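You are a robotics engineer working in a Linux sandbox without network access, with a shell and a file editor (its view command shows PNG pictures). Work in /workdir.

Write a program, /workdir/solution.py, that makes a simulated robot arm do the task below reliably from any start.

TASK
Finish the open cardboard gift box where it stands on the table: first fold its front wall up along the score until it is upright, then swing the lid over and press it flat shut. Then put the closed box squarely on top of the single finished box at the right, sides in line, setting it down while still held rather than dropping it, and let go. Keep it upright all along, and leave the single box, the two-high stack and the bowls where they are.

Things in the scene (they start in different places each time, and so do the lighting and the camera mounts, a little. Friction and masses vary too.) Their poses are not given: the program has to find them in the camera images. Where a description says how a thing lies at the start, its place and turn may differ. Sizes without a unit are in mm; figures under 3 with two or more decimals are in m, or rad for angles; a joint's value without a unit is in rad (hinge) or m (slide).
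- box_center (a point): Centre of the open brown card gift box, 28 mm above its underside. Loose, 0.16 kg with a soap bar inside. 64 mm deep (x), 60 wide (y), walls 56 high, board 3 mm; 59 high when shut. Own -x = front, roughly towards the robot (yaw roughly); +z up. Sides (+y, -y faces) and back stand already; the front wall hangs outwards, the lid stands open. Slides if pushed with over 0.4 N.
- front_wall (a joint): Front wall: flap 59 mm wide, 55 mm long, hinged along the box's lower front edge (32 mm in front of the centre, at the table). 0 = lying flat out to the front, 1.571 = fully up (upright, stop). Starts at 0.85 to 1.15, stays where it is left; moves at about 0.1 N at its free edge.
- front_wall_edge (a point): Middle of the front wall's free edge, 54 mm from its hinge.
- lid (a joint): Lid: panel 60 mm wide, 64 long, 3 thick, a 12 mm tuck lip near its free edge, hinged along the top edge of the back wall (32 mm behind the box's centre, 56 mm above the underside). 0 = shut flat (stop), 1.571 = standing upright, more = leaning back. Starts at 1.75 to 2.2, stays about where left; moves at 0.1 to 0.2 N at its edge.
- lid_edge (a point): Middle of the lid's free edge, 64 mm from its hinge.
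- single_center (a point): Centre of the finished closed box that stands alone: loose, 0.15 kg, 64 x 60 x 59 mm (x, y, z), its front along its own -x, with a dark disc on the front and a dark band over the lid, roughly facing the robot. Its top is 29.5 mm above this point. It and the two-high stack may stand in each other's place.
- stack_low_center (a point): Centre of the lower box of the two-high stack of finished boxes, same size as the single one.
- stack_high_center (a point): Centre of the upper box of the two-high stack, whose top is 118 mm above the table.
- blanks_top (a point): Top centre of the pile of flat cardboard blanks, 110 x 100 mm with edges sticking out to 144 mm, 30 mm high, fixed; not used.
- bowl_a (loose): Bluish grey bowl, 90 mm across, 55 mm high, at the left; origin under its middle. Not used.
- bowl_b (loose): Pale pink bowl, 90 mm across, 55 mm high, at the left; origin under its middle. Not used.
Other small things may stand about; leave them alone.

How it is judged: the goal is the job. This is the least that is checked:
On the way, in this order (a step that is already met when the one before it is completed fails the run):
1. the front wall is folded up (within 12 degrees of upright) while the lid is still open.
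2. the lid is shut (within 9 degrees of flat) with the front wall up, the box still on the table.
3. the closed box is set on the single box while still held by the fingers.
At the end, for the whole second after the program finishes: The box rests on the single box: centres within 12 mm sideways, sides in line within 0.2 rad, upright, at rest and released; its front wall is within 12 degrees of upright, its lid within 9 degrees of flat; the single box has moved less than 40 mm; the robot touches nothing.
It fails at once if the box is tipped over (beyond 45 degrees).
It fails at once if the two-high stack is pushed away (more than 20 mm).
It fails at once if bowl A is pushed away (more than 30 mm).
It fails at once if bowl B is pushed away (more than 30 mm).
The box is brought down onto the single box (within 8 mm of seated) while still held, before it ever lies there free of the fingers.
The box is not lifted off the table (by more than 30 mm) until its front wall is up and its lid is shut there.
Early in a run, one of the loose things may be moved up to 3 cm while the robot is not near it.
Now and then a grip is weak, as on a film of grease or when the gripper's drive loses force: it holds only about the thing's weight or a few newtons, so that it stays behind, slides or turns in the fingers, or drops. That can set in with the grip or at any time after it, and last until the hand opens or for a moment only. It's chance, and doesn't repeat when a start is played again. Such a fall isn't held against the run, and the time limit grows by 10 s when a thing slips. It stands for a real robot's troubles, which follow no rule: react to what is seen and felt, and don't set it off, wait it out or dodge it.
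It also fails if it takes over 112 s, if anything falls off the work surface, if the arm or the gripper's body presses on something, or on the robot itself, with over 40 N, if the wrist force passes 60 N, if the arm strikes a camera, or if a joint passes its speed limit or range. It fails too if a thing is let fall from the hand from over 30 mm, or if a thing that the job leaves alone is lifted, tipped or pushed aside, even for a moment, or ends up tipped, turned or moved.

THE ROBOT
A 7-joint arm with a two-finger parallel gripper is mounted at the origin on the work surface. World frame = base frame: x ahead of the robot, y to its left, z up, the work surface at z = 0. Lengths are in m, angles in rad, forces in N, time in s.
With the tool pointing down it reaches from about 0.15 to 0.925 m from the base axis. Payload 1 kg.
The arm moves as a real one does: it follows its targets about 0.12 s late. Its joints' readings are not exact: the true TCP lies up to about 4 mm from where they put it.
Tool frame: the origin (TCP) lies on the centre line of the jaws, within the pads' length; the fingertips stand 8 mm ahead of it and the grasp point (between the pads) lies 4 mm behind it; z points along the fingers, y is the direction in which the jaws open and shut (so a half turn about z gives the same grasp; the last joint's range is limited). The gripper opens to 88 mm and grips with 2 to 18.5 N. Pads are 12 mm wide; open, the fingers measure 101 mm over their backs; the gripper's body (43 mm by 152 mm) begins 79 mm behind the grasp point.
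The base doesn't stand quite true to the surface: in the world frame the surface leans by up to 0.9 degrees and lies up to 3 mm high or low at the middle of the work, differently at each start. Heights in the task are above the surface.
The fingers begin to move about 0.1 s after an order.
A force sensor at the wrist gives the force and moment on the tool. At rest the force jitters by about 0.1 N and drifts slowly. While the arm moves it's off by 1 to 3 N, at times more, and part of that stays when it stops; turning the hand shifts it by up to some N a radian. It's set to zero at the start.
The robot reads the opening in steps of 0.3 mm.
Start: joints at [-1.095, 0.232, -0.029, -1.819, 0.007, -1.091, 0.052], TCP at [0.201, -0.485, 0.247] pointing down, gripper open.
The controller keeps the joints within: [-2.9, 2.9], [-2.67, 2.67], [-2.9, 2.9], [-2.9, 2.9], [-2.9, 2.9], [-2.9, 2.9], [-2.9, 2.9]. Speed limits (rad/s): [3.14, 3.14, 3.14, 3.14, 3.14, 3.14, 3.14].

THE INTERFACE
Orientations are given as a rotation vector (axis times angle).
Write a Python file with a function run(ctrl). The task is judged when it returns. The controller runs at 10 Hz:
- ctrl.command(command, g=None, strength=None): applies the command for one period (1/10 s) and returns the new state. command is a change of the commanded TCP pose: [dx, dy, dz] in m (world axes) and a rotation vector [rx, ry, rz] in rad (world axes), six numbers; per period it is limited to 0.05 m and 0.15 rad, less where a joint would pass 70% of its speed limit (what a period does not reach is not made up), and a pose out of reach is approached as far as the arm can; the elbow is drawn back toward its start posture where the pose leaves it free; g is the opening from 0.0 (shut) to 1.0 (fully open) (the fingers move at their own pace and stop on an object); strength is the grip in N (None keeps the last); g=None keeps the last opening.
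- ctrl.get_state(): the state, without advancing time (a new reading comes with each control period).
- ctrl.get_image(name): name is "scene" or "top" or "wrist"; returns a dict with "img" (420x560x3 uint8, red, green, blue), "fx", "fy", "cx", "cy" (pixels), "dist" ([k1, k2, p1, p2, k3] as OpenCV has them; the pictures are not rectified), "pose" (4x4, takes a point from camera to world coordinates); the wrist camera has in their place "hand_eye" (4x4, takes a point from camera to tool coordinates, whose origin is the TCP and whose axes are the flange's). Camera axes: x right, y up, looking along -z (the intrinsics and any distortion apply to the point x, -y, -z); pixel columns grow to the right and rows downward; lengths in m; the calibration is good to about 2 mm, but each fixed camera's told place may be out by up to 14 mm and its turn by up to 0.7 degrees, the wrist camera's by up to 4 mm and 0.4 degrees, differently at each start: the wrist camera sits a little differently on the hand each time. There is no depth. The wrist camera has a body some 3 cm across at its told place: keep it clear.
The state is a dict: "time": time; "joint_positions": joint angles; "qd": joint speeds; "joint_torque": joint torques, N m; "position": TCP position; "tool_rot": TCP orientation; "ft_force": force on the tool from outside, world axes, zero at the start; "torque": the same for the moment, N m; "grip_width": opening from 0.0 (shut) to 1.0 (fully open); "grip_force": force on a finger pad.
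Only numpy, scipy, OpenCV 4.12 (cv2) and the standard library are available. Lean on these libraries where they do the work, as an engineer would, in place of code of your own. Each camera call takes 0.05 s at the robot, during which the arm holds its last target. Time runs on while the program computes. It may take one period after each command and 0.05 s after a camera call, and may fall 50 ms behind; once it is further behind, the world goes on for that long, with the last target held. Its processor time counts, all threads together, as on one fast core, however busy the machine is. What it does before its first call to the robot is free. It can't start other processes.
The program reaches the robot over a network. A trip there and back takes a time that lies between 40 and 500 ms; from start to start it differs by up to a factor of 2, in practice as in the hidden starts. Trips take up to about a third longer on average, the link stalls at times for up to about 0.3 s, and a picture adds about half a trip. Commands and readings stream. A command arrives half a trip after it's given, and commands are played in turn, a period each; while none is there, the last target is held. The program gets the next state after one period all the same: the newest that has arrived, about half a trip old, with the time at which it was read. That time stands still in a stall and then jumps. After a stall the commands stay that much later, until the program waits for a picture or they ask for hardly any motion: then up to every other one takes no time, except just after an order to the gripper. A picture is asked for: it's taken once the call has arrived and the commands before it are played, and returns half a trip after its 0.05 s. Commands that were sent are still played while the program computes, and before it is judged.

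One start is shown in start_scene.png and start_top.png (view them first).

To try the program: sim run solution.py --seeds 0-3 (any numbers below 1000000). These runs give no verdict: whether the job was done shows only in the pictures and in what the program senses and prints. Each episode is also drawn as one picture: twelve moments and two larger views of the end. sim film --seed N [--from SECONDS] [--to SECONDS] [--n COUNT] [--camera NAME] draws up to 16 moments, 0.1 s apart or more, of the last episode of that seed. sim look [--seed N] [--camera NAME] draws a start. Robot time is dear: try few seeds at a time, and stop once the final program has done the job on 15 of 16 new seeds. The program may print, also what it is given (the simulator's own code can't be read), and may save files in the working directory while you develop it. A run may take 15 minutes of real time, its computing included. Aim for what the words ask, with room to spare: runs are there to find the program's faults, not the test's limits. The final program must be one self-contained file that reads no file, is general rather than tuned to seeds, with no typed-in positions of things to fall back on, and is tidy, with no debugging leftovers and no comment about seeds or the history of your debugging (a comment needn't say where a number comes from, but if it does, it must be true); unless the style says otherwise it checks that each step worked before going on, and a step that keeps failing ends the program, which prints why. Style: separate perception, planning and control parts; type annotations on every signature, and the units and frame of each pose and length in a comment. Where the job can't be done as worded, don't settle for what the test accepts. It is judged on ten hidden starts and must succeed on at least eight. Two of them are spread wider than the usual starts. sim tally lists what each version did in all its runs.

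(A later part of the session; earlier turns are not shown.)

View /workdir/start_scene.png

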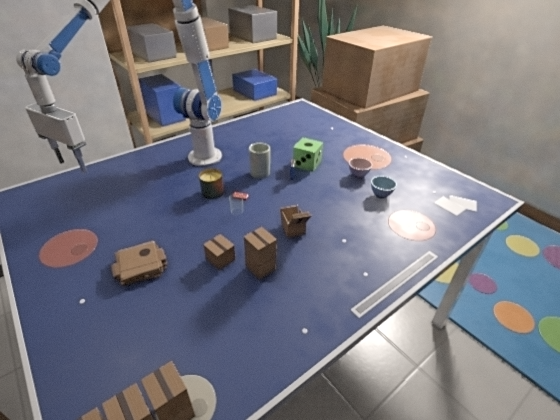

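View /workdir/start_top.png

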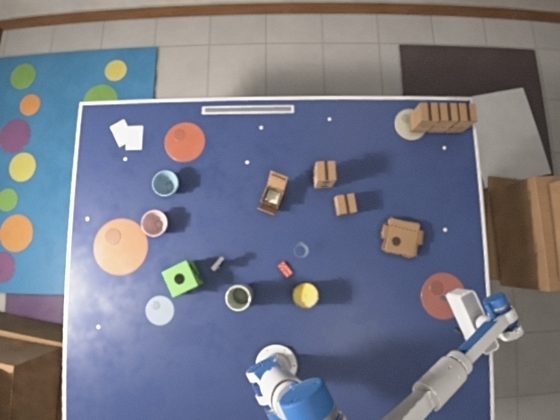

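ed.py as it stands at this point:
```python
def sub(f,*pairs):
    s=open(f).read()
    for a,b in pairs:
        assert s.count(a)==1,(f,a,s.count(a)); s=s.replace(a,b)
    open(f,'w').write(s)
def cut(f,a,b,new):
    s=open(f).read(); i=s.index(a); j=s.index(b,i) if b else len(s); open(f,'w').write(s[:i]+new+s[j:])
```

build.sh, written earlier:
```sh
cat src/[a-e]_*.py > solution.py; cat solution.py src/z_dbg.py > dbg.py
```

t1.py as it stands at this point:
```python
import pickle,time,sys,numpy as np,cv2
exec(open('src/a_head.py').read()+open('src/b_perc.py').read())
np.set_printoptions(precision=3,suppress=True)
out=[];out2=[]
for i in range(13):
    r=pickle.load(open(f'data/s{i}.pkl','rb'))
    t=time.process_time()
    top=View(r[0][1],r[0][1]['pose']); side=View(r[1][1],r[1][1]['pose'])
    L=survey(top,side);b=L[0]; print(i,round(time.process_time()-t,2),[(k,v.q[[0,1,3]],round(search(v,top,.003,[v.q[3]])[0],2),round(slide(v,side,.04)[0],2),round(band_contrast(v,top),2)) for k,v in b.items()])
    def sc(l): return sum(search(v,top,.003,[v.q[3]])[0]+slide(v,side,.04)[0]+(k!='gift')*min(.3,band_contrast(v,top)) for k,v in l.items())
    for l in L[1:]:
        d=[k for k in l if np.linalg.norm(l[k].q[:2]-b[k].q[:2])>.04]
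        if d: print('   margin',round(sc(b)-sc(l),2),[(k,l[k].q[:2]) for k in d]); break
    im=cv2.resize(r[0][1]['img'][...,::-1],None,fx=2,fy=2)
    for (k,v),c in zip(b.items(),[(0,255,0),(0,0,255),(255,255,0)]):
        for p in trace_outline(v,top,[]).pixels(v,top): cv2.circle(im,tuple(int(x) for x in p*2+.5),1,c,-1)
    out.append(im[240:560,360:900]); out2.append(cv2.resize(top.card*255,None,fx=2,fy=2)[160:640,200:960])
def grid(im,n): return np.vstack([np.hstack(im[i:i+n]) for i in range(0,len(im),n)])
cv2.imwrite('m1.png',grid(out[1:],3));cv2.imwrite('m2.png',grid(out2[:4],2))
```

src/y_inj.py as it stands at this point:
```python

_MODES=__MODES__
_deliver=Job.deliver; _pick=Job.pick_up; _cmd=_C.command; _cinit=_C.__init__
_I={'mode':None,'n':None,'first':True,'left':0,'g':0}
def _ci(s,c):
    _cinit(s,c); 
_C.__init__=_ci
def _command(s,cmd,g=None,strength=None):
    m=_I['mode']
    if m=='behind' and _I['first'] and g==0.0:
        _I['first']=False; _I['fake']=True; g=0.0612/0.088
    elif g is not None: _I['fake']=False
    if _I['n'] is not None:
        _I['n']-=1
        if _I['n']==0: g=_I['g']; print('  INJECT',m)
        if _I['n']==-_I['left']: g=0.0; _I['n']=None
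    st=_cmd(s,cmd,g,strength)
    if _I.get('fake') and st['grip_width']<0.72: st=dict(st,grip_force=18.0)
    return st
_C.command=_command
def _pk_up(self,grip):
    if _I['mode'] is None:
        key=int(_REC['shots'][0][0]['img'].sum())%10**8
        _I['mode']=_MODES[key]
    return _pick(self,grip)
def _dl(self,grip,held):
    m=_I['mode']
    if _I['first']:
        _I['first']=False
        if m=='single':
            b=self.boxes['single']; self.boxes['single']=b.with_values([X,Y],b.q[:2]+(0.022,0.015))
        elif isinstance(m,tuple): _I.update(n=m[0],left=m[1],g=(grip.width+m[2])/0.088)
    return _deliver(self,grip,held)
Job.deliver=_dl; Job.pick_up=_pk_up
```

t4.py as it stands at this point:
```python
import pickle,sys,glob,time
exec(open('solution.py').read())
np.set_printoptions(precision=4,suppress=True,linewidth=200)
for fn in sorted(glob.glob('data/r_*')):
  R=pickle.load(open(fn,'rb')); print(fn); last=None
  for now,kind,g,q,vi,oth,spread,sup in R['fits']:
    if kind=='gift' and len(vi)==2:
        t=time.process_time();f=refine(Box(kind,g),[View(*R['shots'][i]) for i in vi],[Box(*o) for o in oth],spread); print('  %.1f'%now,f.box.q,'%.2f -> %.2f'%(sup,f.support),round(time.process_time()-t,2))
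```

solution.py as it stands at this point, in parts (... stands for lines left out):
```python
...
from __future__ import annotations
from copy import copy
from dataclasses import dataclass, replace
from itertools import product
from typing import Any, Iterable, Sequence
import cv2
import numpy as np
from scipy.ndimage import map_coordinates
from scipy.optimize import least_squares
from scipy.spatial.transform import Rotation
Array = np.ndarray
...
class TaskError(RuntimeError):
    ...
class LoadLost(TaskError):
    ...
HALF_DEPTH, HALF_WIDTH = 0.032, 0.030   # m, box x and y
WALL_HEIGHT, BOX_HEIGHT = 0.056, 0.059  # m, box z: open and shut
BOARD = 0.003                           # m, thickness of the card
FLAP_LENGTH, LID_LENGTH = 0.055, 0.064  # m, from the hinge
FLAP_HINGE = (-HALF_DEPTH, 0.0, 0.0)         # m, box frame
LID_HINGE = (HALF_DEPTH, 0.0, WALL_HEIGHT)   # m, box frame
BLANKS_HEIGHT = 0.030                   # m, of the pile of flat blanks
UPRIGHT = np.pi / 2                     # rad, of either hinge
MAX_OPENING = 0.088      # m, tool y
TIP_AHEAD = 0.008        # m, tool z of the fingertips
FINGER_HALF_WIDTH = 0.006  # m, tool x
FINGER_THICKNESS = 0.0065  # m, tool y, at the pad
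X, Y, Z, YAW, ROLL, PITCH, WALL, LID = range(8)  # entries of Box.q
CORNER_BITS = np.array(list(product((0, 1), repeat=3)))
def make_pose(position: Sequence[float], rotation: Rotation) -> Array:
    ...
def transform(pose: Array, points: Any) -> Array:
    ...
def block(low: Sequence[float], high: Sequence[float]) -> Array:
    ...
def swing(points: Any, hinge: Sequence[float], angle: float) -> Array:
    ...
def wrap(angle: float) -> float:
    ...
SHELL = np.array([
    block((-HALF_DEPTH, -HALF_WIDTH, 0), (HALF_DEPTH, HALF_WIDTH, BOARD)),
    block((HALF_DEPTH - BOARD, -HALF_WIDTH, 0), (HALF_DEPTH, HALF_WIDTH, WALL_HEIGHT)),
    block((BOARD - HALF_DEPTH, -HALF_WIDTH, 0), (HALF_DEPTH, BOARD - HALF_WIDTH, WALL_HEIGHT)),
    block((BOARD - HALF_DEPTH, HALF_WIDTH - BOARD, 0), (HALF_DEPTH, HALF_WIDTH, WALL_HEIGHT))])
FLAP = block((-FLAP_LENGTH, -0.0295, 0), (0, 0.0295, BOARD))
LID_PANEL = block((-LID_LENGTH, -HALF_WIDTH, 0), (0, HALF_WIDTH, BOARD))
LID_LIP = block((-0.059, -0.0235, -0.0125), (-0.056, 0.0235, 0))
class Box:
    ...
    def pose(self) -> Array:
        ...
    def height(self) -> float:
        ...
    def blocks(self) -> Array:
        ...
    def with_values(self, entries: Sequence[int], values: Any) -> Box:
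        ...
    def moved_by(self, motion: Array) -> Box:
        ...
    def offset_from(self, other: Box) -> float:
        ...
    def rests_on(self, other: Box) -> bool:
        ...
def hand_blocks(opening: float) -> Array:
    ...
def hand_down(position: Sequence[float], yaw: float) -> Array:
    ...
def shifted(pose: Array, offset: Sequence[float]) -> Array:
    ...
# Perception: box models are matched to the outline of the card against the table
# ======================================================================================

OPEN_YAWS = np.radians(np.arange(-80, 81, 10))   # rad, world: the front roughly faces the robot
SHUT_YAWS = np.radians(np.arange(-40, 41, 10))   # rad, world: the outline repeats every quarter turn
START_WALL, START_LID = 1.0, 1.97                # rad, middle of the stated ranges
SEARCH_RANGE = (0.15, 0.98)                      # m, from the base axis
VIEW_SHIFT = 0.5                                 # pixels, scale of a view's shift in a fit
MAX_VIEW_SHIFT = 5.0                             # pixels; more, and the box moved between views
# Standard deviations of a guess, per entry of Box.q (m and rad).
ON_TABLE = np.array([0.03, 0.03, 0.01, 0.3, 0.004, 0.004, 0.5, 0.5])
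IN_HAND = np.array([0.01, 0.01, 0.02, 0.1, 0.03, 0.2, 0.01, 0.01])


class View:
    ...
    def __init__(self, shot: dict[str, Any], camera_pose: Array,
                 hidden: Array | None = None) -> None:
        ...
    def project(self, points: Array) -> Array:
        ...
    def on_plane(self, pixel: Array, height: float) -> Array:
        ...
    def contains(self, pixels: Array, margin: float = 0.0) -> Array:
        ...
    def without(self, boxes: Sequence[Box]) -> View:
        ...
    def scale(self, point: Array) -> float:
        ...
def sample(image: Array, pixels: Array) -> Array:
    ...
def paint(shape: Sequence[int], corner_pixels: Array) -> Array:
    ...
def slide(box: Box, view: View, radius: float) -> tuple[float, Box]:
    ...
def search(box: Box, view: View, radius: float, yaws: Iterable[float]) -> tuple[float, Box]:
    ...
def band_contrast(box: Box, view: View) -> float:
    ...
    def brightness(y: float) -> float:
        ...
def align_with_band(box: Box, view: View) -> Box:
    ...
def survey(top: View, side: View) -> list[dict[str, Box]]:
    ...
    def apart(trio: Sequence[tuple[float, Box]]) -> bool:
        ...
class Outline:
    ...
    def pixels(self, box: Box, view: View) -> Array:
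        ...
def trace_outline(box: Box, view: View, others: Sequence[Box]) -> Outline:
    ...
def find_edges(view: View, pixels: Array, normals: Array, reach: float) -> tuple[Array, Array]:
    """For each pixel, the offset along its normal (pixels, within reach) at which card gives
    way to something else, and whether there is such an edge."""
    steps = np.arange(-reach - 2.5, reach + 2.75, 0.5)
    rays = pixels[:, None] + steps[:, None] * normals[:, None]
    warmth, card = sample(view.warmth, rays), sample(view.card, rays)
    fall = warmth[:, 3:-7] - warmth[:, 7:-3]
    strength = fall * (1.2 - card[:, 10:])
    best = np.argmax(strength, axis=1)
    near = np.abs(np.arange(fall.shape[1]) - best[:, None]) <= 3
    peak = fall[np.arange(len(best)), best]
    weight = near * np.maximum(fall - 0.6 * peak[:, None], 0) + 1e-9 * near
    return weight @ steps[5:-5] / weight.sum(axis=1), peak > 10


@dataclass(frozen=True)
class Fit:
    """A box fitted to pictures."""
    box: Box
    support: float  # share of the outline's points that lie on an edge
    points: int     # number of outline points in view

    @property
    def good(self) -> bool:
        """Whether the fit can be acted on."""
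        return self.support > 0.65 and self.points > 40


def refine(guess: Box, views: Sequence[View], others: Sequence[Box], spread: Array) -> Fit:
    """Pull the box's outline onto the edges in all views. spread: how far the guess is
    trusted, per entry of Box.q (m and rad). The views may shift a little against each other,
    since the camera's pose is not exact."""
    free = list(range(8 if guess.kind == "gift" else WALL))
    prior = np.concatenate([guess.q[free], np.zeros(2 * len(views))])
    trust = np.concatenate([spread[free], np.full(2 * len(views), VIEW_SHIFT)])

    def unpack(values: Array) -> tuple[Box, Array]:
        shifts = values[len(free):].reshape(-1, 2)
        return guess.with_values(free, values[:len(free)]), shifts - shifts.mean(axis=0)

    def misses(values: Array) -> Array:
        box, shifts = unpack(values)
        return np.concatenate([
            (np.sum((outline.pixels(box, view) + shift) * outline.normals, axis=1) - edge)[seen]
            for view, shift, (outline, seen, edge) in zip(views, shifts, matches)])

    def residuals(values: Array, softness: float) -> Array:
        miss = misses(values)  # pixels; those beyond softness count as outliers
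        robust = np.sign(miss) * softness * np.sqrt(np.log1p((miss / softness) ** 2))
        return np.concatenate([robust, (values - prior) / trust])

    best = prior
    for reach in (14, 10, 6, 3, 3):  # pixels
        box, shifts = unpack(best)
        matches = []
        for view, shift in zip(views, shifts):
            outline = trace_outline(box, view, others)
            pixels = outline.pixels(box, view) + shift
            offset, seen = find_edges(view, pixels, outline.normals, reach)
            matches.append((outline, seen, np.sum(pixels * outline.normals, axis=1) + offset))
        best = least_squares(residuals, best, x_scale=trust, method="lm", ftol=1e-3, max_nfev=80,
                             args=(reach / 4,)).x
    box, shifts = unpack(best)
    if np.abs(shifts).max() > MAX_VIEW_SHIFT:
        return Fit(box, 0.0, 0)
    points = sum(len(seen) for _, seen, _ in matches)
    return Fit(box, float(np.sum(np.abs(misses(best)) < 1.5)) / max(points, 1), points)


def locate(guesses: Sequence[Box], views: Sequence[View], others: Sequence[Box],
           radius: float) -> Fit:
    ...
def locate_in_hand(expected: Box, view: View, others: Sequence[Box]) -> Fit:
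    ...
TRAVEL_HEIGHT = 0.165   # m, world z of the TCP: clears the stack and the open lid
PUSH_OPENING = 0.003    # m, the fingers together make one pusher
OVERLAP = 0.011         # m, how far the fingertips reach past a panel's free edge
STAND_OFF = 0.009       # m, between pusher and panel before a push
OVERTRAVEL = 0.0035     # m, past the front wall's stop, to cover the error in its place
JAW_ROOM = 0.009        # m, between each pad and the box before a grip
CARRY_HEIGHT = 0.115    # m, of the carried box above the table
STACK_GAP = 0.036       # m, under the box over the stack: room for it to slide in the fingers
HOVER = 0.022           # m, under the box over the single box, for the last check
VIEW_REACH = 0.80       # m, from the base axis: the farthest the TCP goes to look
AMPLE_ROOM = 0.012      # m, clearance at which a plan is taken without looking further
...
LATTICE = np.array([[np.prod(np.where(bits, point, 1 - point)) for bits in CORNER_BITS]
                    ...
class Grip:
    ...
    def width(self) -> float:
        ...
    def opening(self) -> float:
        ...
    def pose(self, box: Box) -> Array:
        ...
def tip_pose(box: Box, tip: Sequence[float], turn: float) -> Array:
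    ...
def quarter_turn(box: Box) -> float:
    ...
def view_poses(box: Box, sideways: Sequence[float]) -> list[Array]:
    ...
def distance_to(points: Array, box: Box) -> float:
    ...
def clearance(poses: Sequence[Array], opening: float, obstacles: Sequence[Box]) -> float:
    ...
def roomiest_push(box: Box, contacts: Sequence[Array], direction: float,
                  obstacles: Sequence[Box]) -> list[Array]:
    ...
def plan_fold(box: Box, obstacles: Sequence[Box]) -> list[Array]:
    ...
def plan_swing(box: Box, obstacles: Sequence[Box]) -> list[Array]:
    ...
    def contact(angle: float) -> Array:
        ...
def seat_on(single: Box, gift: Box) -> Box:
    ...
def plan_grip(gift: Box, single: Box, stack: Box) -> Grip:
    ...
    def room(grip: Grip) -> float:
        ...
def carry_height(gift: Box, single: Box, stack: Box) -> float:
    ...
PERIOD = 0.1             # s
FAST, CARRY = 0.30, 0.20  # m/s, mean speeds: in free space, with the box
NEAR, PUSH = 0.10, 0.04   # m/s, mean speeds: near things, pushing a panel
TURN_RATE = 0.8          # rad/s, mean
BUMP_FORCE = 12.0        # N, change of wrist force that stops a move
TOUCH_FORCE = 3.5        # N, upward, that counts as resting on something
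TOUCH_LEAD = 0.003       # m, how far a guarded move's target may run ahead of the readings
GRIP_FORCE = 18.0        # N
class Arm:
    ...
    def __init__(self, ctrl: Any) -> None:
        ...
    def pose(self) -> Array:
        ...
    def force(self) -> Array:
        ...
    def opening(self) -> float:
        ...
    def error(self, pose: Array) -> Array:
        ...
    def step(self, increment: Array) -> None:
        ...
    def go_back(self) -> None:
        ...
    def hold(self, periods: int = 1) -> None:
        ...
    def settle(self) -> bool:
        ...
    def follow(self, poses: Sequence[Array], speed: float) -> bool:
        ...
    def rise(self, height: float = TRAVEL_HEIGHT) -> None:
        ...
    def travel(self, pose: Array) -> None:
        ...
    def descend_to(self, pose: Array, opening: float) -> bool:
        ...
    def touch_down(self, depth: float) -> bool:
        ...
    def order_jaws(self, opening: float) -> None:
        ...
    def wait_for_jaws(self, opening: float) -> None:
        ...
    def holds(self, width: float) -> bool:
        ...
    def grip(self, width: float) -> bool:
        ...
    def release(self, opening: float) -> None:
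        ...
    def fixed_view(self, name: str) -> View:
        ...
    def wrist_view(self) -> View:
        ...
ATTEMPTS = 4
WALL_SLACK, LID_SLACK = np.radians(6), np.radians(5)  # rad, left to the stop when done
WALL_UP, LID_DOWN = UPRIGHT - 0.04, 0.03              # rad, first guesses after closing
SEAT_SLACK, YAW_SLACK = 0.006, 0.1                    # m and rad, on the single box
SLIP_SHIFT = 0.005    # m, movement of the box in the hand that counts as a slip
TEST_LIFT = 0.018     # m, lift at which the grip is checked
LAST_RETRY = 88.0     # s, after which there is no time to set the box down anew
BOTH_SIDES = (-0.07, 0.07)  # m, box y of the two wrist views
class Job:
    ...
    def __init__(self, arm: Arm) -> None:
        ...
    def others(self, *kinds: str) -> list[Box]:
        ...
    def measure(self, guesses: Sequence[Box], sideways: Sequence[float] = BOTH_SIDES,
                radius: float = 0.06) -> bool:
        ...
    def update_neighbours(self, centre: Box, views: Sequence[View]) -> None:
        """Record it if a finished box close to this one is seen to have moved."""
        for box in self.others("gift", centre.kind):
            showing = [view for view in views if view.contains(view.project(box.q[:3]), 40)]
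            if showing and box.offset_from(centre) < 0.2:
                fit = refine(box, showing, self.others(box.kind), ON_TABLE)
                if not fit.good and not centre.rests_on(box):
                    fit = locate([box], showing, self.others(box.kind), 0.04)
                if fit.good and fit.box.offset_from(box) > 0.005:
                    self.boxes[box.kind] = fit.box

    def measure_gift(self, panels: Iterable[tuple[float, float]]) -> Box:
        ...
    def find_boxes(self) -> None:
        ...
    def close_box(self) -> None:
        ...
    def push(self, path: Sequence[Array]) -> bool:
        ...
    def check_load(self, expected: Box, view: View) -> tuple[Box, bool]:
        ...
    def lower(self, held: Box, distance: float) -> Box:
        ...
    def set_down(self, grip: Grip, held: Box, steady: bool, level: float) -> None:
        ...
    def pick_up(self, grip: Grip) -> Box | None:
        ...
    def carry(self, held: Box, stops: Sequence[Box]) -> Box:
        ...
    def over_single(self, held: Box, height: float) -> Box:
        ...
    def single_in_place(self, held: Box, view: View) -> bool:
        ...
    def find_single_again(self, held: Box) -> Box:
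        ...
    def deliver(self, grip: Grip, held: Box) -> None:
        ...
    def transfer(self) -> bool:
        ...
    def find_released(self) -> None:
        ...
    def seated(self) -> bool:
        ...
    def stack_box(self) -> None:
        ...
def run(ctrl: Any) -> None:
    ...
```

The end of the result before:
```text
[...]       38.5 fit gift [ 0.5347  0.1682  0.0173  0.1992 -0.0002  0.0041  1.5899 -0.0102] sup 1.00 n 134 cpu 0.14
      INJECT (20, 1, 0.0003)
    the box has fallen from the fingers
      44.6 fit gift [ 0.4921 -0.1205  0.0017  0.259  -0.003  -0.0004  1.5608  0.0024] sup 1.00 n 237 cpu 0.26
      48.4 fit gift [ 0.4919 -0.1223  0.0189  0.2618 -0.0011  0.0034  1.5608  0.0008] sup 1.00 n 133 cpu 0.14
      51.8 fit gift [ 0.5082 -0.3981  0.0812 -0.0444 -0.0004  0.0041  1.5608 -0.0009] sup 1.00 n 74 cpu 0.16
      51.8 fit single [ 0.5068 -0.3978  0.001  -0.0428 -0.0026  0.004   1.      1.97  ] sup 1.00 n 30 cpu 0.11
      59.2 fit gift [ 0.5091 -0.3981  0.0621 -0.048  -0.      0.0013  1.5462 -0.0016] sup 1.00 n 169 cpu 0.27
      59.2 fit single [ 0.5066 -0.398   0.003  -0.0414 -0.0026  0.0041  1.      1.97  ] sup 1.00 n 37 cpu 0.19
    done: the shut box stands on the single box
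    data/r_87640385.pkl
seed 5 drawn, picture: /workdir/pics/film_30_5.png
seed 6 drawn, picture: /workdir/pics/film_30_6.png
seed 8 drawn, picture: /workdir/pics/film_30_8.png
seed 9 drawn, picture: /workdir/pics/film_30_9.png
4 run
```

```bash
cd /workdir; sim run dbg.py --seeds 106,116,117,126,128,112 > log.txt; cut -c1-130 log.txt
```

```text
seed 106: ran (53.43 s, 2.12 s of it while the program computed)
  peaks (forces smoothed over 0.04 s; joint_speed as a share of its limit): {'wrist_N': 12.64, 'joint_speed': 0.24}
  printed:
      3.4 fit stack [ 0.5512 -0.2141  0.002  -0.2718  0.0009 -0.01    1.      1.97  ] sup 0.99 n 91 cpu 0.07
      5.3 fit single [ 0.6516 -0.2474  0.0019  0.0833  0.0001 -0.0011  1.      1.97  ] sup 1.00 n 84 cpu 0.12
      5.3 fit stack [ 0.552  -0.2129  0.001  -0.2687  0.0034 -0.0125  1.      1.97  ] sup 1.00 n 73 cpu 0.11
      9.0 fit gift [ 0.5936  0.1289  0.0032  0.4669  0.0097 -0.0012  1.1396  1.7851] sup 0.88 n 344 cpu 0.36
      16.4 fit gift [ 0.5947  0.1296  0.0044  0.4671  0.007  -0.0027  1.5592  1.784 ] sup 0.87 n 276 cpu 0.34
      16.4 fit gift [ 0.5947  0.1296  0.0044  0.4671  0.0071 -0.0027  1.5591  1.7839] sup 0.87 n 276 cpu 0.51
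      16.4 fit gift [ 0.5948  0.1297  0.0044  0.4665  0.0064 -0.0033  1.5602  1.7868] sup 1.00 n 276 cpu 0.51
      28.0 fit gift [ 0.5946  0.1306  0.0043  0.4683  0.0059 -0.0087  1.5397 -0.0011] sup 1.00 n 256 cpu 0.30
      31.9 fit single [ 0.6517 -0.2462 -0.0002  0.082   0.0039 -0.0065  1.      1.97  ] sup 1.00 n 175 cpu 0.22
      31.9 fit stack [ 0.5521 -0.212  -0.0005 -0.2743  0.0031 -0.0171  1.      1.97  ] sup 1.00 n 148 cpu 0.26
      34.4 fit gift [ 0.5954  0.1294  0.0033  0.4693  0.0051 -0.011   1.5374  0.0042] sup 1.00 n 125 cpu 0.17
      38.3 fit gift [ 0.5951  0.1286  0.0209  0.4719  0.0092 -0.0172  1.5374  0.0033] sup 1.00 n 136 cpu 0.16
      42.9 fit gift [ 0.6514 -0.2465  0.0803  0.0805  0.0091 -0.0173  1.5374  0.0024] sup 1.00 n 71 cpu 0.13
      42.9 fit single [ 0.651  -0.2464 -0.0004  0.0799  0.0039 -0.0065  1.      1.97  ] sup 1.00 n 32 cpu 0.08
      51.0 fit gift [ 0.6511 -0.2462  0.0606  0.0787  0.0007 -0.0007  1.5412 -0.0085] sup 0.97 n 106 cpu 0.34
      51.0 fit stack [ 0.5515 -0.2117  0.0009 -0.268   0.0025 -0.0152  1.      1.97  ] sup 1.00 n 138 cpu 0.23
      51.0 fit single [ 0.6506 -0.2458  0.0024  0.0887  0.0041 -0.0064  1.      1.97  ] sup 1.00 n 34 cpu 0.22
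    done: the shut box stands on the single box
    data/r_78912204.pkl
seed 116: ran (56.25 s, 2.36 s of it while the program computed)
  peaks (forces smoothed over 0.04 s; joint_speed as a share of its limit): {'wrist_N': 12.5, 'joint_speed': 0.25}
  printed:
      4.0 fit stack [ 0.5735 -0.21    0.0031  0.2519  0.     -0.0095  1.      1.97  ] sup 0.98 n 93 cpu 0.11
      5.5 fit single [ 0.6258 -0.3421  0.0026 -0.1383 -0.0001 -0.0003  1.      1.97  ] sup 1.00 n 87 cpu 0.08
      5.5 fit stack [ 0.5772 -0.2123  0.0036  0.2503 -0.0028 -0.015   1.      1.97  ] sup 0.99 n 95 cpu 0.08
      9.8 fit gift [ 0.5687  0.257   0.0025  0.7876  0.0038 -0.0018  1.0114  2.0043] sup 0.90 n 349 cpu 0.30
      17.2 fit gift [ 0.5717  0.2591  0.0033  0.7813  0.0007 -0.004   1.5694  1.9986] sup 0.88 n 290 cpu 0.30
      28.0 fit gift [ 0.5718  0.2595  0.0039  0.7827 -0.     -0.0082  1.5442 -0.008 ] sup 1.00 n 255 cpu 0.23
      32.5 fit single [ 0.6266 -0.3414  0.0009 -0.1362  0.004  -0.0032  1.      1.97  ] sup 1.00 n 176 cpu 0.24
      32.5 fit stack [ 0.5776 -0.2116  0.0029  0.2508 -0.0066 -0.012   1.      1.97  ] sup 0.96 n 180 cpu 0.25
      35.9 fit gift [ 0.5726  0.2601  0.0027  0.7832 -0.001  -0.0087  1.5442 -0.0032] sup 1.00 n 125 cpu 0.18
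      39.8 fit gift [ 0.5706  0.2603  0.0204  0.7849  0.0002 -0.0156  1.5442 -0.0009] sup 1.00 n 127 cpu 0.12
      45.6 fit gift [ 0.6266 -0.3415  0.0809 -0.1394  0.0016 -0.0097  1.5442 -0.0008] sup 1.00 n 69 cpu 0.11
      45.6 fit single [ 0.6251 -0.3407  0.0007 -0.1396  0.004  -0.0032  1.      1.97  ] sup 1.00 n 30 cpu 0.08
      54.0 fit gift [ 0.6263 -0.3421  0.0614 -0.1353  0.0009 -0.0006  1.5502 -0.0148] sup 1.00 n 166 cpu 0.32
      54.0 fit stack [ 0.5769 -0.2119  0.003   0.2503 -0.0063 -0.0129  1.      1.97  ] sup 0.95 n 171 cpu 0.25
      54.0 fit single [ 0.6245 -0.3413  0.0035 -0.1396  0.0041 -0.0031  1.      1.97  ] sup 1.00 n 33 cpu 0.19
    done: the shut box stands on the single box
    data/r_90443526.pkl
seed 117: ran (46.41 s, 2.33 s of it while the program computed)
  peaks (forces smoothed over 0.04 s; joint_speed as a share of its limit): {'wrist_N': 16.18, 'joint_speed': 0.23}
  printed:
      3.8 fit stack [ 0.6009 -0.1274 -0.0026  0.0845 -0.0001  0.0052  1.      1.97  ] sup 1.00 n 91 cpu 0.10
      5.3 fit single [ 0.6027 -0.2442 -0.0046 -0.1808  0.0001  0.0009  1.      1.97  ] sup 1.00 n 84 cpu 0.07
      5.3 fit stack [ 0.6018 -0.1274 -0.0038  0.0892  0.0014  0.0076  1.      1.97  ] sup 1.00 n 123 cpu 0.07
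      8.2 fit gift [ 0.4904 -0.0674 -0.0017  0.0839  0.0054 -0.0015  1.0065  1.8767] sup 0.98 n 306 cpu 0.25
      8.2 fit stack [ 0.5998 -0.1286 -0.0016  0.0848 -0.0006  0.0067  1.      1.97  ] sup 0.89 n 64 cpu 0.07
      15.5 fit gift [ 0.493  -0.0669 -0.0017  0.081   0.0084 -0.0023  1.571   1.8827] sup 1.00 n 271 cpu 0.33
      15.5 fit stack [ 0.6008 -0.1287 -0.0023  0.0857 -0.0013  0.008   1.      1.97  ] sup 0.71 n 113 cpu 0.26
      25.5 fit gift [ 0.4927 -0.0668 -0.001   0.0839  0.0102 -0.0001  1.5849 -0.0191] sup 0.99 n 250 cpu 0.24
      25.5 fit stack [ 0.6006 -0.1286 -0.0022  0.0857 -0.0025  0.0084  1.      1.97  ] sup 0.79 n 116 cpu 0.23
      28.7 fit single [ 0.6028 -0.2433 -0.0064 -0.1808  0.0053  0.0015  1.      1.97  ] sup 1.00 n 169 cpu 0.24
      28.7 fit stack [ 0.6017 -0.1268 -0.0038  0.0926  0.0027  0.01    1.      1.97  ] sup 1.00 n 173 cpu 0.26
      30.6 fit gift [ 0.4933 -0.0674 -0.0028  0.0857  0.0095 -0.0004  1.5973  0.0038] sup 1.00 n 123 cpu 0.16
      30.6 fit stack [ 0.6006 -0.1293 -0.0026  0.0843 -0.0003  0.0063  1.      1.97  ] sup 0.89 n 64 cpu 0.14
      34.2 fit gift [ 0.4927 -0.0682  0.0148  0.0885  0.0083 -0.0073  1.5973  0.0039] sup 0.95 n 132 cpu 0.18
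      37.8 fit gift [ 0.6031 -0.2436  0.074  -0.1788  0.0107 -0.0049  1.5973 -0.0011] sup 0.96 n 77 cpu 0.18
      37.8 fit single [ 0.6021 -0.2434 -0.0063 -0.1807  0.0053  0.0015  1.      1.97  ] sup 1.00 n 32 cpu 0.11
      44.3 fit gift [ 0.603  -0.2437  0.0551 -0.1837  0.0007  0.0019  1.5785 -0.011 ] sup 1.00 n 122 cpu 0.35
      44.3 fit stack [ 0.6017 -0.127  -0.0029  0.0904  0.005   0.0112  1.      1.97  ] sup 1.00 n 169 cpu 0.27
      44.3 fit single [ 0.6018 -0.243  -0.0011 -0.1807  0.0055  0.0016  1.      1.97  ] sup 1.00 n 30 cpu 0.18
    done: the shut box stands on the single box
    data/r_88812061.pkl
seed 126: ran (48.41 s, 1.71 s of it while the program computed)
  peaks (forces smoothed over 0.04 s; joint_speed as a share of its limit): {'wrist_N': 14.84, 'joint_speed': 0.23}
  printed:
      4.0 fit stack [ 0.5944 -0.3355  0.0036 -0.0007  0.0012 -0.0029  1.      1.97  ] sup 0.91 n 91 cpu 0.11
      4.8 fit single [ 0.6178 -0.2356  0.0012 -0.1366  0.      0.      1.      1.97  ] sup 0.99 n 83 cpu 0.10
      4.8 fit stack [ 0.5922 -0.3351  0.0021 -0.0025  0.0031 -0.0076  1.      1.97  ] sup 0.89 n 114 cpu 0.12
      9.0 fit gift [ 0.4867  0.1817 -0.0016  0.2872 -0.0092 -0.0003  0.8903  1.7921] sup 1.00 n 326 cpu 0.34
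      15.7 fit gift [ 0.4875  0.182  -0.0018  0.2939 -0.011  -0.0004  1.5664  1.7939] sup 1.00 n 268 cpu 0.35
      25.5 fit gift [ 0.4867  0.1822 -0.0016  0.2934 -0.01    0.0022  1.5808 -0.0117] sup 1.00 n 250 cpu 0.29
      28.7 fit single [ 0.6192 -0.2356  0.0011 -0.1332 -0.003  -0.0037  1.      1.97  ] sup 0.98 n 177 cpu 0.21
      28.7 fit stack [ 0.5943 -0.3346  0.0026 -0.0008  0.0008 -0.0075  1.      1.97  ] sup 0.82 n 179 cpu 0.21
      31.2 fit gift [ 0.4875  0.1811 -0.0026  0.2942 -0.0107  0.002   1.6256 -0.0016] sup 1.00 n 122 cpu 0.18
      34.7 fit gift [ 0.4869  0.1815  0.0152  0.2971 -0.0106 -0.0037  1.6256 -0.0035] sup 1.00 n 128 cpu 0.15
      38.8 fit gift [ 0.6192 -0.2354  0.0811 -0.1376 -0.0138 -0.0036  1.6256 -0.0041] sup 1.00 n 53 cpu 0.11
      38.8 fit single [ 0.618  -0.2351  0.0009 -0.1467 -0.003  -0.0037  1.      1.97  ] sup 1.00 n 30 cpu 0.07
      46.4 fit gift [ 0.6186 -0.2356  0.0627 -0.1418 -0.0001  0.0008  1.5819 -0.0307] sup 1.00 n 105 cpu 0.32
      46.4 fit stack [ 0.5933 -0.335   0.0024 -0.0066  0.0021 -0.007   1.      1.97  ] sup 0.75 n 145 cpu 0.20
      46.4 fit single [ 0.6178 -0.2363  0.0049 -0.1357 -0.003  -0.0036  1.      1.97  ] sup 1.00 n 35 cpu 0.20
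    done: the shut box stands on the single box
    data/r_85141541.pkl
seed 128: ran (51.46 s, 2.31 s of it while the program computed)
  peaks (forces smoothed over 0.04 s; joint_speed as a share of its limit): {'wrist_N': 13.44, 'joint_speed': 0.43}
  printed:
      4.2 fit stack [ 0.7152 -0.5024 -0.0027 -0.1709 -0.0034 -0.0001  1.      1.97  ] sup 1.00 n 97 cpu 0.07
      6.6 fit single [ 0.5111 -0.1232 -0.0016  0.146  -0.      0.0018  1.      1.97  ] sup 0.99 n 83 cpu 0.09
      9.9 fit gift [ 0.5802 -0.0144 -0.0002 -0.5497  0.0005  0.0021  0.8986  2.0153] sup 0.97 n 318 cpu 0.39
      9.9 fit single [ 0.5082 -0.1234 -0.0016  0.1464  0.0031  0.0019  1.      1.97  ] sup 1.00 n 86 cpu 0.12
      17.8 fit gift [ 0.5836 -0.0162 -0.0012 -0.5505  0.0037  0.0042  1.5685  2.0156] sup 0.93 n 288 cpu 0.45
      17.8 fit single [ 0.5086 -0.1238 -0.0016  0.1483  0.0011  0.0011  1.      1.97  ] sup 0.99 n 86 cpu 0.11
      29.0 fit gift [ 0.5832 -0.0162 -0.0013 -0.5469  0.0043  0.0078  1.576  -0.003 ] sup 1.00 n 253 cpu 0.34
      29.0 fit single [ 0.5083 -0.124  -0.0019  0.1482  0.0011  0.0013  1.      1.97  ] sup 1.00 n 86 cpu 0.11
      32.6 fit single [ 0.5115 -0.1232 -0.0026  0.1425  0.0042  0.0028  1.      1.97  ] sup 0.98 n 170 cpu 0.18
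      34.6 fit gift [ 0.5846 -0.0167 -0.0008 -0.5472  0.0037  0.0087  1.5921 -0.0085] sup 1.00 n 125 cpu 0.13
      34.6 fit single [ 0.509  -0.1233 -0.0015  0.1475  0.0051  0.002   1.      1.97  ] sup 1.00 n 86 cpu 0.10
      38.9 fit gift [ 0.5816 -0.0184  0.016  -0.5514  0.0004  0.0055  1.5921 -0.0044] sup 0.99 n 135 cpu 0.15
      41.9 fit gift [ 0.5113 -0.1227  0.0786  0.1427  0.0034  0.0078  1.5921 -0.0022] sup 0.99 n 78 cpu 0.17
      41.9 fit single [ 0.5108 -0.123  -0.0025  0.1434  0.0042  0.0028  1.      1.97  ] sup 1.00 n 32 cpu 0.11
      49.3 fit gift [ 0.5123 -0.1225  0.058   0.1419  0.0012  0.0018  1.566  -0.0067] sup 1.00 n 127 cpu 0.27
      49.3 fit single [ 0.5102 -0.1226 -0.0017  0.1476  0.0044  0.0029  1.      1.97  ] sup 1.00 n 37 cpu 0.19
    done: the shut box stands on the single box
    data/r_87786453.pkl
seed 112: ran (48.67 s, 1.37 s of it while the program computed)
  peaks (forces smoothed over 0.04 s; joint_speed as a share of its limit): {'wrist_N': 16.28, 'joint_speed': 0.58}
  printed:
      3.7 fit stack [ 0.6061 -0.3597  0.0007  0.2682  0.0005 -0.0022  1.      1.97  ] sup 0.69 n 93 cpu 0.12
      5.4 fit single [ 0.5652 -0.1382 -0.0016  0.2058 -0.003  -0.0027  1.      1.97  ] sup 1.00 n 82 cpu 0.07
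      8.8 fit gift [ 0.4434  0.1958 -0.0033 -0.5177  0.0005 -0.0042  0.8828  1.9593] sup 1.00 n 327 cpu 0.36
      16.1 fit gift [ 0.4451  0.1957 -0.0033 -0.5147  0.0005 -0.0048  1.5675  1.9668] sup 1.00 n 276 cpu 0.23
      26.6 fit gift [ 0.445   0.1956 -0.0038 -0.5153  0.0017 -0.0078  1.5744  0.0052] sup 1.00 n 248 cpu 0.26
      30.2 fit single [ 0.5661 -0.1376 -0.0013  0.2093 -0.0029 -0.0056  1.      1.97  ] sup 0.99 n 174 cpu 0.20
      32.6 fit gift [ 0.4458  0.1944 -0.0033 -0.5145  0.0012 -0.0085  1.6487 -0.0033] sup 1.00 n 123 cpu 0.12
      36.2 fit gift [ 0.444   0.1919  0.0137 -0.506  -0.0013 -0.014   1.6487 -0.    ] sup 0.99 n 136 cpu 0.15
      40.0 fit gift [ 0.5657 -0.1373  0.0798  0.2088  0.0024 -0.0135  1.6487  0.0003] sup 0.97 n 77 cpu 0.14
      40.0 fit single [ 0.5657 -0.1381 -0.0015  0.2088 -0.0029 -0.0056  1.      1.97  ] sup 1.00 n 32 cpu 0.12
      46.6 fit gift [ 0.5655 -0.1366  0.0594  0.201   0.0003 -0.001   1.5468 -0.0165] sup 1.00 n 127 cpu 0.28
      46.6 fit single [ 0.5656 -0.1377  0.0005  0.2071 -0.0029 -0.0056  1.      1.97  ] sup 1.00 n 36 cpu 0.16
    done: the shut box stands on the single box
    data/r_84411077.pkl
seed 106 drawn, picture: /workdir/pics/film_36_106.png
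seed 112 drawn, picture: /workdir/pics/film_36_112.png
seed 116 drawn, picture: /workdir/pics/film_36_116.png
seed 117 drawn, picture: /workdir/pics/film_36_117.png
seed 126 drawn, picture: /workdir/pics/film_36_126.png
seed 128 drawn, picture: /workdir/pics/film_36_128.png
6 run
```

```bash
cd /workdir; python3 - <<'E'
from ed import *
f='src/b_perc.py'
sub(f,("VIEW_SHIFT = 0.5 ","VIEW_SHIFT = 1.5 "),
('''    points: int     # number of outline points in view
''','''    points: int     # number of outline points in view
    banded: bool = False  # whether the dark band of a shut box shows where it should
'''),
('''        """Whether the fit can be acted on."""
        return self.support > 0.65 and''','''        """Whether the fit can be acted on. The band makes up for outline lost against other card."""
        return self.support > (0.45 if self.banded else 0.65) and'''),
('''    return Fit(box, float(np.sum(np.abs(misses(best)) < 1.5)) / max(points, 1), points)''',
'''    support = float(np.sum(np.abs(misses(best)) < 1.5)) / max(points, 1)
    shut = box.kind != "gift" or box.q[LID] < 0.3
    return Fit(box, support, points, shut and all(band_contrast(box, view) > 0.2 for view in views))'''))
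f='src/e_task.py'
sub(f,('''                if not fit.good and not centre.rests_on(box):
                    fit = locate([box], showing, self.others(box.kind), 0.04)
                if fit.good and fit''','''                if centre.rests_on(box):
                    trusted = fit.support > 0.8 and fit.points > 20  # only its foot shows
                else:
                    fit = fit if fit.good else locate([box], showing, self.others(box.kind), 0.04)
                    trusted = fit.good
                if trusted and fit'''))
s=open('src/y_inj.py').read()
s=s.replace("        elif isinstance","""        elif m=='slid': held=held.with_values([Z,PITCH],held.q[[Z,PITCH]]+(0.016,0.2))
        elif m=='off':
            _sd=self.set_down
            def sd(grip,held,steady,level):
                self.set_down=_sd; held=self.carry(held,[held.with_values([Y,YAW],held.q[[Y,YAW]]+(.01,.15))]); _sd(grip,held,steady,level)
            self.set_down=sd
        elif m=='late':
            _lo=self.lower
            def lo(held,d):
                self.lower=_lo; _I.update(n=1,left=6,g=(grip.width+.012)/0.088); return _lo(held,d)
            self.lower=lo
        elif m=='turn': pass
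        elif isinstance""")
s+='''
_pg=plan_grip
def plan_grip(g,s,k):
    key=int(_REC['shots'][0][0]['img'].sum())%10**8
    r=Grip(quarter_turn(s),0.026) if _MODES[key]=='turn' else _pg(g,s,k); print(r); return r
'''
open('src/y_inj.py','w').write(s)
E
sh build.sh; cat > t4.py <<'E'
import pickle,sys,glob,time
exec(open('solution.py').read())
np.set_printoptions(precision=4,suppress=True,linewidth=200)
rows=[];gf=[]
for fn in sorted(glob.glob('data/r_*')):
  R=pickle.load(open(fn,'rb'))
  for now,kind,g,q,vi,oth,spread,sup in R['fits']:
    if spread[0]==.03:
        f=refine(Box(kind,g),[View(*R['shots'][i]) for i in vi],[Box(*o) for o in oth],spread)
        rows.append((f.box.q-q)[[0,1,2,6,7]] if sup>.85 else np.zeros(5))
        if f.support<.87 or (not f.banded and (kind!='gift' or q[7]<.3) and f.points>60): print(fn,'%.1f'%now,kind,f.box.q,'%.2f -> %.2f'%(sup,f.support),f.points,f.banded)
print(np.abs(rows).max(0),np.std(rows,0))
E
python3 t4.py
cat dbg.py > inj.py; sed "s/__MODES__/{83000019:'slid',83512250:'off',87183995:'late',88746575:'turn'}/" src/y_inj.py >> inj.py
sim run inj.py --seeds 5,6,7,11 > log.txt; cut -c1-130 log.txt | awk '!($2=="fit" && $1<32)'
```

```text
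data/r_78912204.pkl 5.3 stack [ 0.552  -0.2129  0.001  -0.2687  0.0034 -0.0125  1.      1.97  ] 1.00 -> 1.00 73 False
data/r_78912204.pkl 31.9 stack [ 0.5521 -0.212  -0.0006 -0.2745  0.0031 -0.0175  1.      1.97  ] 1.00 -> 1.00 148 False
data/r_78912204.pkl 51.0 stack [ 0.5516 -0.2117  0.0008 -0.2678  0.0029 -0.0161  1.      1.97  ] 1.00 -> 1.00 137 False
data/r_84411077.pkl 3.7 stack [ 0.6061 -0.3597  0.0007  0.2682  0.0005 -0.0022  1.      1.97  ] 0.69 -> 0.69 93 True
data/r_84439955.pkl 29.4 stack [ 0.6175 -0.3853  0.      0.3612 -0.0087  0.0021  1.      1.97  ] 0.97 -> 0.97 178 False
data/r_84439955.pkl 43.7 stack [ 0.6171 -0.3854  0.0013  0.3612 -0.0111 -0.0012  1.      1.97  ] 0.88 -> 0.94 177 False
data/r_84828508.pkl 16.8 gift [ 0.6591  0.1002  0.0013 -0.4555  0.009   0.0032  1.7474  2.0765] 0.55 -> 0.74 342 False
data/r_84828508.pkl 47.8 gift [ 0.5918 -0.2008  0.0109  0.4053  0.0001 -0.0008  1.2869 -0.0059] 0.39 -> 0.46 135 False
data/r_84828508.pkl 47.8 gift [ 0.5791 -0.2082  0.0076  0.4058  0.0001 -0.0001  1.5473 -0.0078] 0.33 -> 0.43 178 False
data/r_85141541.pkl 28.7 stack [ 0.5943 -0.3346  0.0025 -0.0007  0.0007 -0.0077  1.      1.97  ] 0.82 -> 0.82 179 False
data/r_85141541.pkl 46.4 stack [ 0.5933 -0.3351  0.0026 -0.0051  0.0018 -0.0075  1.      1.97  ] 0.75 -> 0.75 145 False
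data/r_86895504.pkl 16.0 gift [ 0.6052 -0.0102  0.002   0.1764  0.0049 -0.0063  1.64    1.924 ] 0.49 -> 0.72 334 False
data/r_86895504.pkl 27.2 gift [ 0.6052 -0.01    0.0058  0.177   0.0102 -0.0042  1.56    1.6469] 0.72 -> 0.61 274 False
data/r_86895504.pkl 31.2 stack [ 0.5969 -0.1707 -0.0003  0.3201  0.0106  0.0056  1.      1.97  ] 0.92 -> 0.97 179 False
data/r_86895504.pkl 46.3 gift [ 0.5988 -0.2873  0.0176  0.089   0.0002 -0.      1.3211 -0.1122] 0.42 -> 0.46 124 False
data/r_86895504.pkl 46.3 gift [ 0.5639 -0.2886  0.0104  0.0947 -0.0002 -0.0001  1.906  -0.009 ] 0.47 -> 0.44 115 False
data/r_86895504.pkl 46.3 stack [ 0.5966 -0.1711  0.0003  0.3199  0.0114  0.0054  1.      1.97  ] 0.78 -> 0.98 167 False
data/r_86895504.pkl 46.3 single [ 0.6042 -0.3036 -0.0003  0.0976  0.0035 -0.0024  1.      1.97  ] 0.98 -> 1.00 67 False
data/r_87183995.pkl 32.5 stack [ 0.5645 -0.1784  0.0014 -0.2603 -0.0039  0.005   1.      1.97  ] 0.99 -> 0.99 180 False
data/r_87183995.pkl 50.7 stack [ 0.5639 -0.1785  0.0011 -0.2617 -0.003   0.0034  1.      1.97  ] 0.99 -> 1.00 165 False
data/r_88746575.pkl 28.3 single [ 0.569  -0.1088 -0.0031 -0.0285 -0.0012  0.0001  1.      1.97  ] 1.00 -> 1.00 115 False
data/r_88812061.pkl 15.5 stack [ 0.6    -0.1287 -0.0022  0.0816 -0.0003  0.0079  1.      1.97  ] 0.71 -> 0.87 114 False
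data/r_88812061.pkl 25.5 stack [ 0.6001 -0.1285 -0.0022  0.0816 -0.0005  0.0072  1.      1.97  ] 0.79 -> 0.85 115 False
data/r_88812061.pkl 28.7 stack [ 0.6018 -0.1267 -0.004   0.0911  0.0025  0.0091  1.      1.97  ] 1.00 -> 1.00 172 False
data/r_90443526.pkl 32.5 stack [ 0.5776 -0.2115  0.0026  0.2496 -0.0068 -0.0128  1.      1.97  ] 0.96 -> 0.95 180 False
data/r_90443526.pkl 54.0 stack [ 0.5769 -0.2118  0.0027  0.2487 -0.0064 -0.0134  1.      1.97  ] 0.95 -> 0.96 171 False
[0.002  0.0005 0.0082 0.0541 0.03  ] [0.0002 0.0001 0.001  0.0078 0.0033]
seed 5: ran (43.22 s, 1.68 s of it while the program computed)
  peaks (forces smoothed over 0.04 s; joint_speed as a share of its limit): {'wrist_N': 15.8, 'joint_speed': 0.46}
  printed:
    Grip(turn=0.0, depth=0.036)
      32.8 fit gift [ 0.5091  0.0936  0.0167 -0.0363  0.0159 -0.0011  1.5929  0.0017] sup 1.00 n 133 cpu 0.15
      35.8 fit gift [ 0.5577 -0.1248  0.0608  0.3932  0.0148 -0.0014  1.5929  0.0005] sup 1.00 n 69 cpu 0.14
    the box has moved in the fingers
      41.2 fit gift [ 0.5575 -0.1257  0.0553  0.3881  0.0009 -0.001   1.543  -0.0105] sup 1.00 n 124 cpu 0.35
      41.2 fit single [ 0.5562 -0.1251 -0.0037  0.3891  0.0063 -0.0039  1.      1.97  ] sup 1.00 n 22 cpu 0.22
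    done: the shut box stands on the single box
    data/r_83000019.pkl
seed 6: ran (59.8 s, 1.55 s of it while the program computed)
  peaks (forces smoothed over 0.04 s; joint_speed as a share of its limit): {'wrist_N': 16.71, 'joint_speed': 0.22}
  printed:
      32.3 fit gift [ 0.5949  0.0641  0.0056  0.2548  0.0091  0.0141  1.583  -0.0319] sup 1.00 n 125 cpu 0.18
    Grip(turn=0.0, depth=0.036)
      35.9 fit gift [ 0.5956  0.0623  0.0226  0.2667  0.0082  0.0076  1.583  -0.0176] sup 1.00 n 138 cpu 0.19
      39.5 fit gift [ 0.4926 -0.2408  0.0832 -0.2492  0.0072  0.0119  1.583  -0.0115] sup 1.00 n 79 cpu 0.17
      39.5 fit single [ 0.4913 -0.241   0.0029 -0.251   0.0023  0.0079  1.      1.97  ] sup 1.00 n 31 cpu 0.12
      46.4 fit gift [ 0.4934 -0.2302  0.0637 -0.1049  0.0005  0.0024  1.5575  0.0013] sup 1.00 n 128 cpu 0.31
      46.4 fit single [ 0.4926 -0.2406  0.0038 -0.2523  0.0025  0.0079  1.      1.97  ] sup 1.00 n 37 cpu 0.20
    Grip(turn=0.0, depth=0.036)
      49.6 fit gift [ 0.4928 -0.2321  0.0817 -0.1045  0.0014  0.0086  1.5575  0.0011] sup 1.00 n 73 cpu 0.16
      51.0 fit gift [ 0.4928 -0.2411  0.0845 -0.2499  0.0025  0.0087  1.5575  0.0004] sup 1.00 n 75 cpu 0.14
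      51.0 fit single [ 0.4917 -0.2416  0.003  -0.2558  0.0023  0.0079  1.      1.97  ] sup 1.00 n 32 cpu 0.11
      57.8 fit gift [ 0.4928 -0.2398  0.0633 -0.2497  0.0002  0.0031  1.5575  0.0003] sup 1.00 n 127 cpu 0.26
      57.8 fit single [ 0.4915 -0.2404  0.0035 -0.2542  0.0023  0.0079  1.      1.97  ] sup 1.00 n 36 cpu 0.16
    done: the shut box stands on the single box
    data/r_83512250.pkl
seed 7: ran (62.57 s, 2.42 s of it while the program computed)
  peaks (forces smoothed over 0.04 s; joint_speed as a share of its limit): {'wrist_N': 40.01, 'joint_speed': 0.39}
  printed:
      33.1 fit single [ 0.5943 -0.2982 -0.0018 -0.2498  0.0066  0.0013  1.      1.97  ] sup 0.99 n 171 cpu 0.16
      33.1 fit stack [ 0.5645 -0.1783  0.0013 -0.2606 -0.0039  0.0045  1.      1.97  ] sup 1.00 n 181 cpu 0.15
      35.8 fit gift [ 0.5027  0.1005  0.005  -0.7138  0.0164  0.0133  1.6013 -0.0401] sup 1.00 n 125 cpu 0.18
    Grip(turn=0.0, depth=0.036)
      39.6 fit gift [ 0.5035  0.1003  0.0217 -0.7021  0.0129  0.0036  1.6013 -0.022 ] sup 1.00 n 130 cpu 0.13
      INJECT late
    the box has fallen from the fingers
      48.2 fit gift [ 0.5769 -0.2868  0.0596 -0.2733  0.0027 -0.001   1.5666 -0.0064] sup 0.97 n 106 cpu 0.28
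      48.2 fit stack [ 0.5639 -0.1781  0.001  -0.2614 -0.0031  0.0024  1.      1.97  ] sup 1.00 n 168 cpu 0.22
      48.2 fit single [ 0.5935 -0.2992 -0.0016 -0.2387  0.0085 -0.      1.      1.97  ] sup 1.00 n 76 cpu 0.20
    Grip(turn=0.0, depth=0.036)
      51.7 fit gift [ 0.5776 -0.286   0.0763 -0.2706  0.0084 -0.0034  1.5666 -0.0064] sup 0.87 n 69 cpu 0.18
      53.2 fit gift [ 0.594  -0.299   0.0796 -0.2503  0.0087 -0.0008  1.5666 -0.0061] sup 0.88 n 72 cpu 0.18
      53.2 fit single [ 0.594  -0.2993 -0.0017 -0.2422  0.0066  0.0012  1.      1.97  ] sup 1.00 n 30 cpu 0.08
      60.4 fit gift [ 0.5932 -0.2994  0.059  -0.2455  0.0018  0.0013  1.5502 -0.0147] sup 1.00 n 164 cpu 0.28
      60.4 fit stack [ 0.5638 -0.1787  0.0012 -0.2637 -0.0027  0.0035  1.      1.97  ] sup 1.00 n 169 cpu 0.20
      60.4 fit single [ 0.5927 -0.2994 -0.0015 -0.238   0.0067  0.0015  1.      1.97  ] sup 1.00 n 37 cpu 0.18
    done: the shut box stands on the single box
    data/r_87183995.pkl
seed 11: ran (98.82 s, 3.24 s of it while the program computed)
  peaks (forces smoothed over 0.04 s; joint_speed as a share of its limit): {'wrist_N': 20.09, 'joint_speed': 0.47}
  printed:
      33.3 fit gift [ 0.5268  0.022  -0.0047 -0.4947 -0.004  -0.0048  1.5392  0.0028] sup 1.00 n 122 cpu 0.11
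      33.3 fit single [ 0.5694 -0.1099 -0.0046 -0.029  -0.0027 -0.0016  1.      1.97  ] sup 1.00 n 62 cpu 0.08
    Grip(turn=-1.5707963267948966, depth=0.026)
      38.6 fit gift [ 0.5281  0.0284  0.0132 -0.4972 -0.0105 -0.0002  1.5576  0.0088] sup 1.00 n 118 cpu 0.14
    the grip is not sound: setting the box back down
      49.5 fit gift [ 0.5236  0.0244 -0.0035 -0.5012  0.0009 -0.0026  1.5671 -0.0048] sup 1.00 n 247 cpu 0.22
      49.5 fit single [ 0.5688 -0.1092 -0.0037 -0.0278 -0.0037 -0.0018  1.      1.97  ] sup 1.00 n 112 cpu 0.16
    Grip(turn=-1.5707963267948966, depth=0.026)
      55.0 fit gift [ 0.5248  0.0305  0.0135 -0.503  -0.0007 -0.0023  1.5751 -0.0017] sup 0.98 n 119 cpu 0.20
    the grip is not sound: setting the box back down
      65.3 fit gift [ 0.5203  0.0265 -0.0037 -0.5079  0.0014 -0.0028  1.5703 -0.0033] sup 1.00 n 247 cpu 0.33
    Grip(turn=-1.5707963267948966, depth=0.026)
      70.8 fit gift [ 0.5215  0.0325  0.0134 -0.5092 -0.0004 -0.0023  1.5762 -0.0014] sup 0.99 n 119 cpu 0.19
    the grip is not sound: setting the box back down
      81.0 fit gift [ 0.5171  0.0285 -0.0037 -0.5148  0.001  -0.0028  1.5699 -0.0029] sup 1.00 n 247 cpu 0.35
    Grip(turn=-1.5707963267948966, depth=0.026)
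      86.4 fit gift [ 0.5183  0.0346  0.0134 -0.5161 -0.0002 -0.0025  1.5757 -0.0006] sup 0.99 n 119 cpu 0.19
    the grip is not sound: setting the box back down
      96.7 fit gift [ 0.5138  0.0307 -0.0037 -0.5214  0.0009 -0.0034  1.5687 -0.0016] sup 1.00 n 247 cpu 0.29
    stopped: the box could not be set squarely on the single box
    data/r_88746575.pkl
seed 5 drawn, picture: /workdir/pics/film_40_5.png
seed 6 drawn, picture: /workdir/pics/film_40_6.png
seed 7 drawn, picture: /workdir/pics/film_40_7.png
seed 11 drawn, picture: /workdir/pics/film_40_11.png
4 run
```

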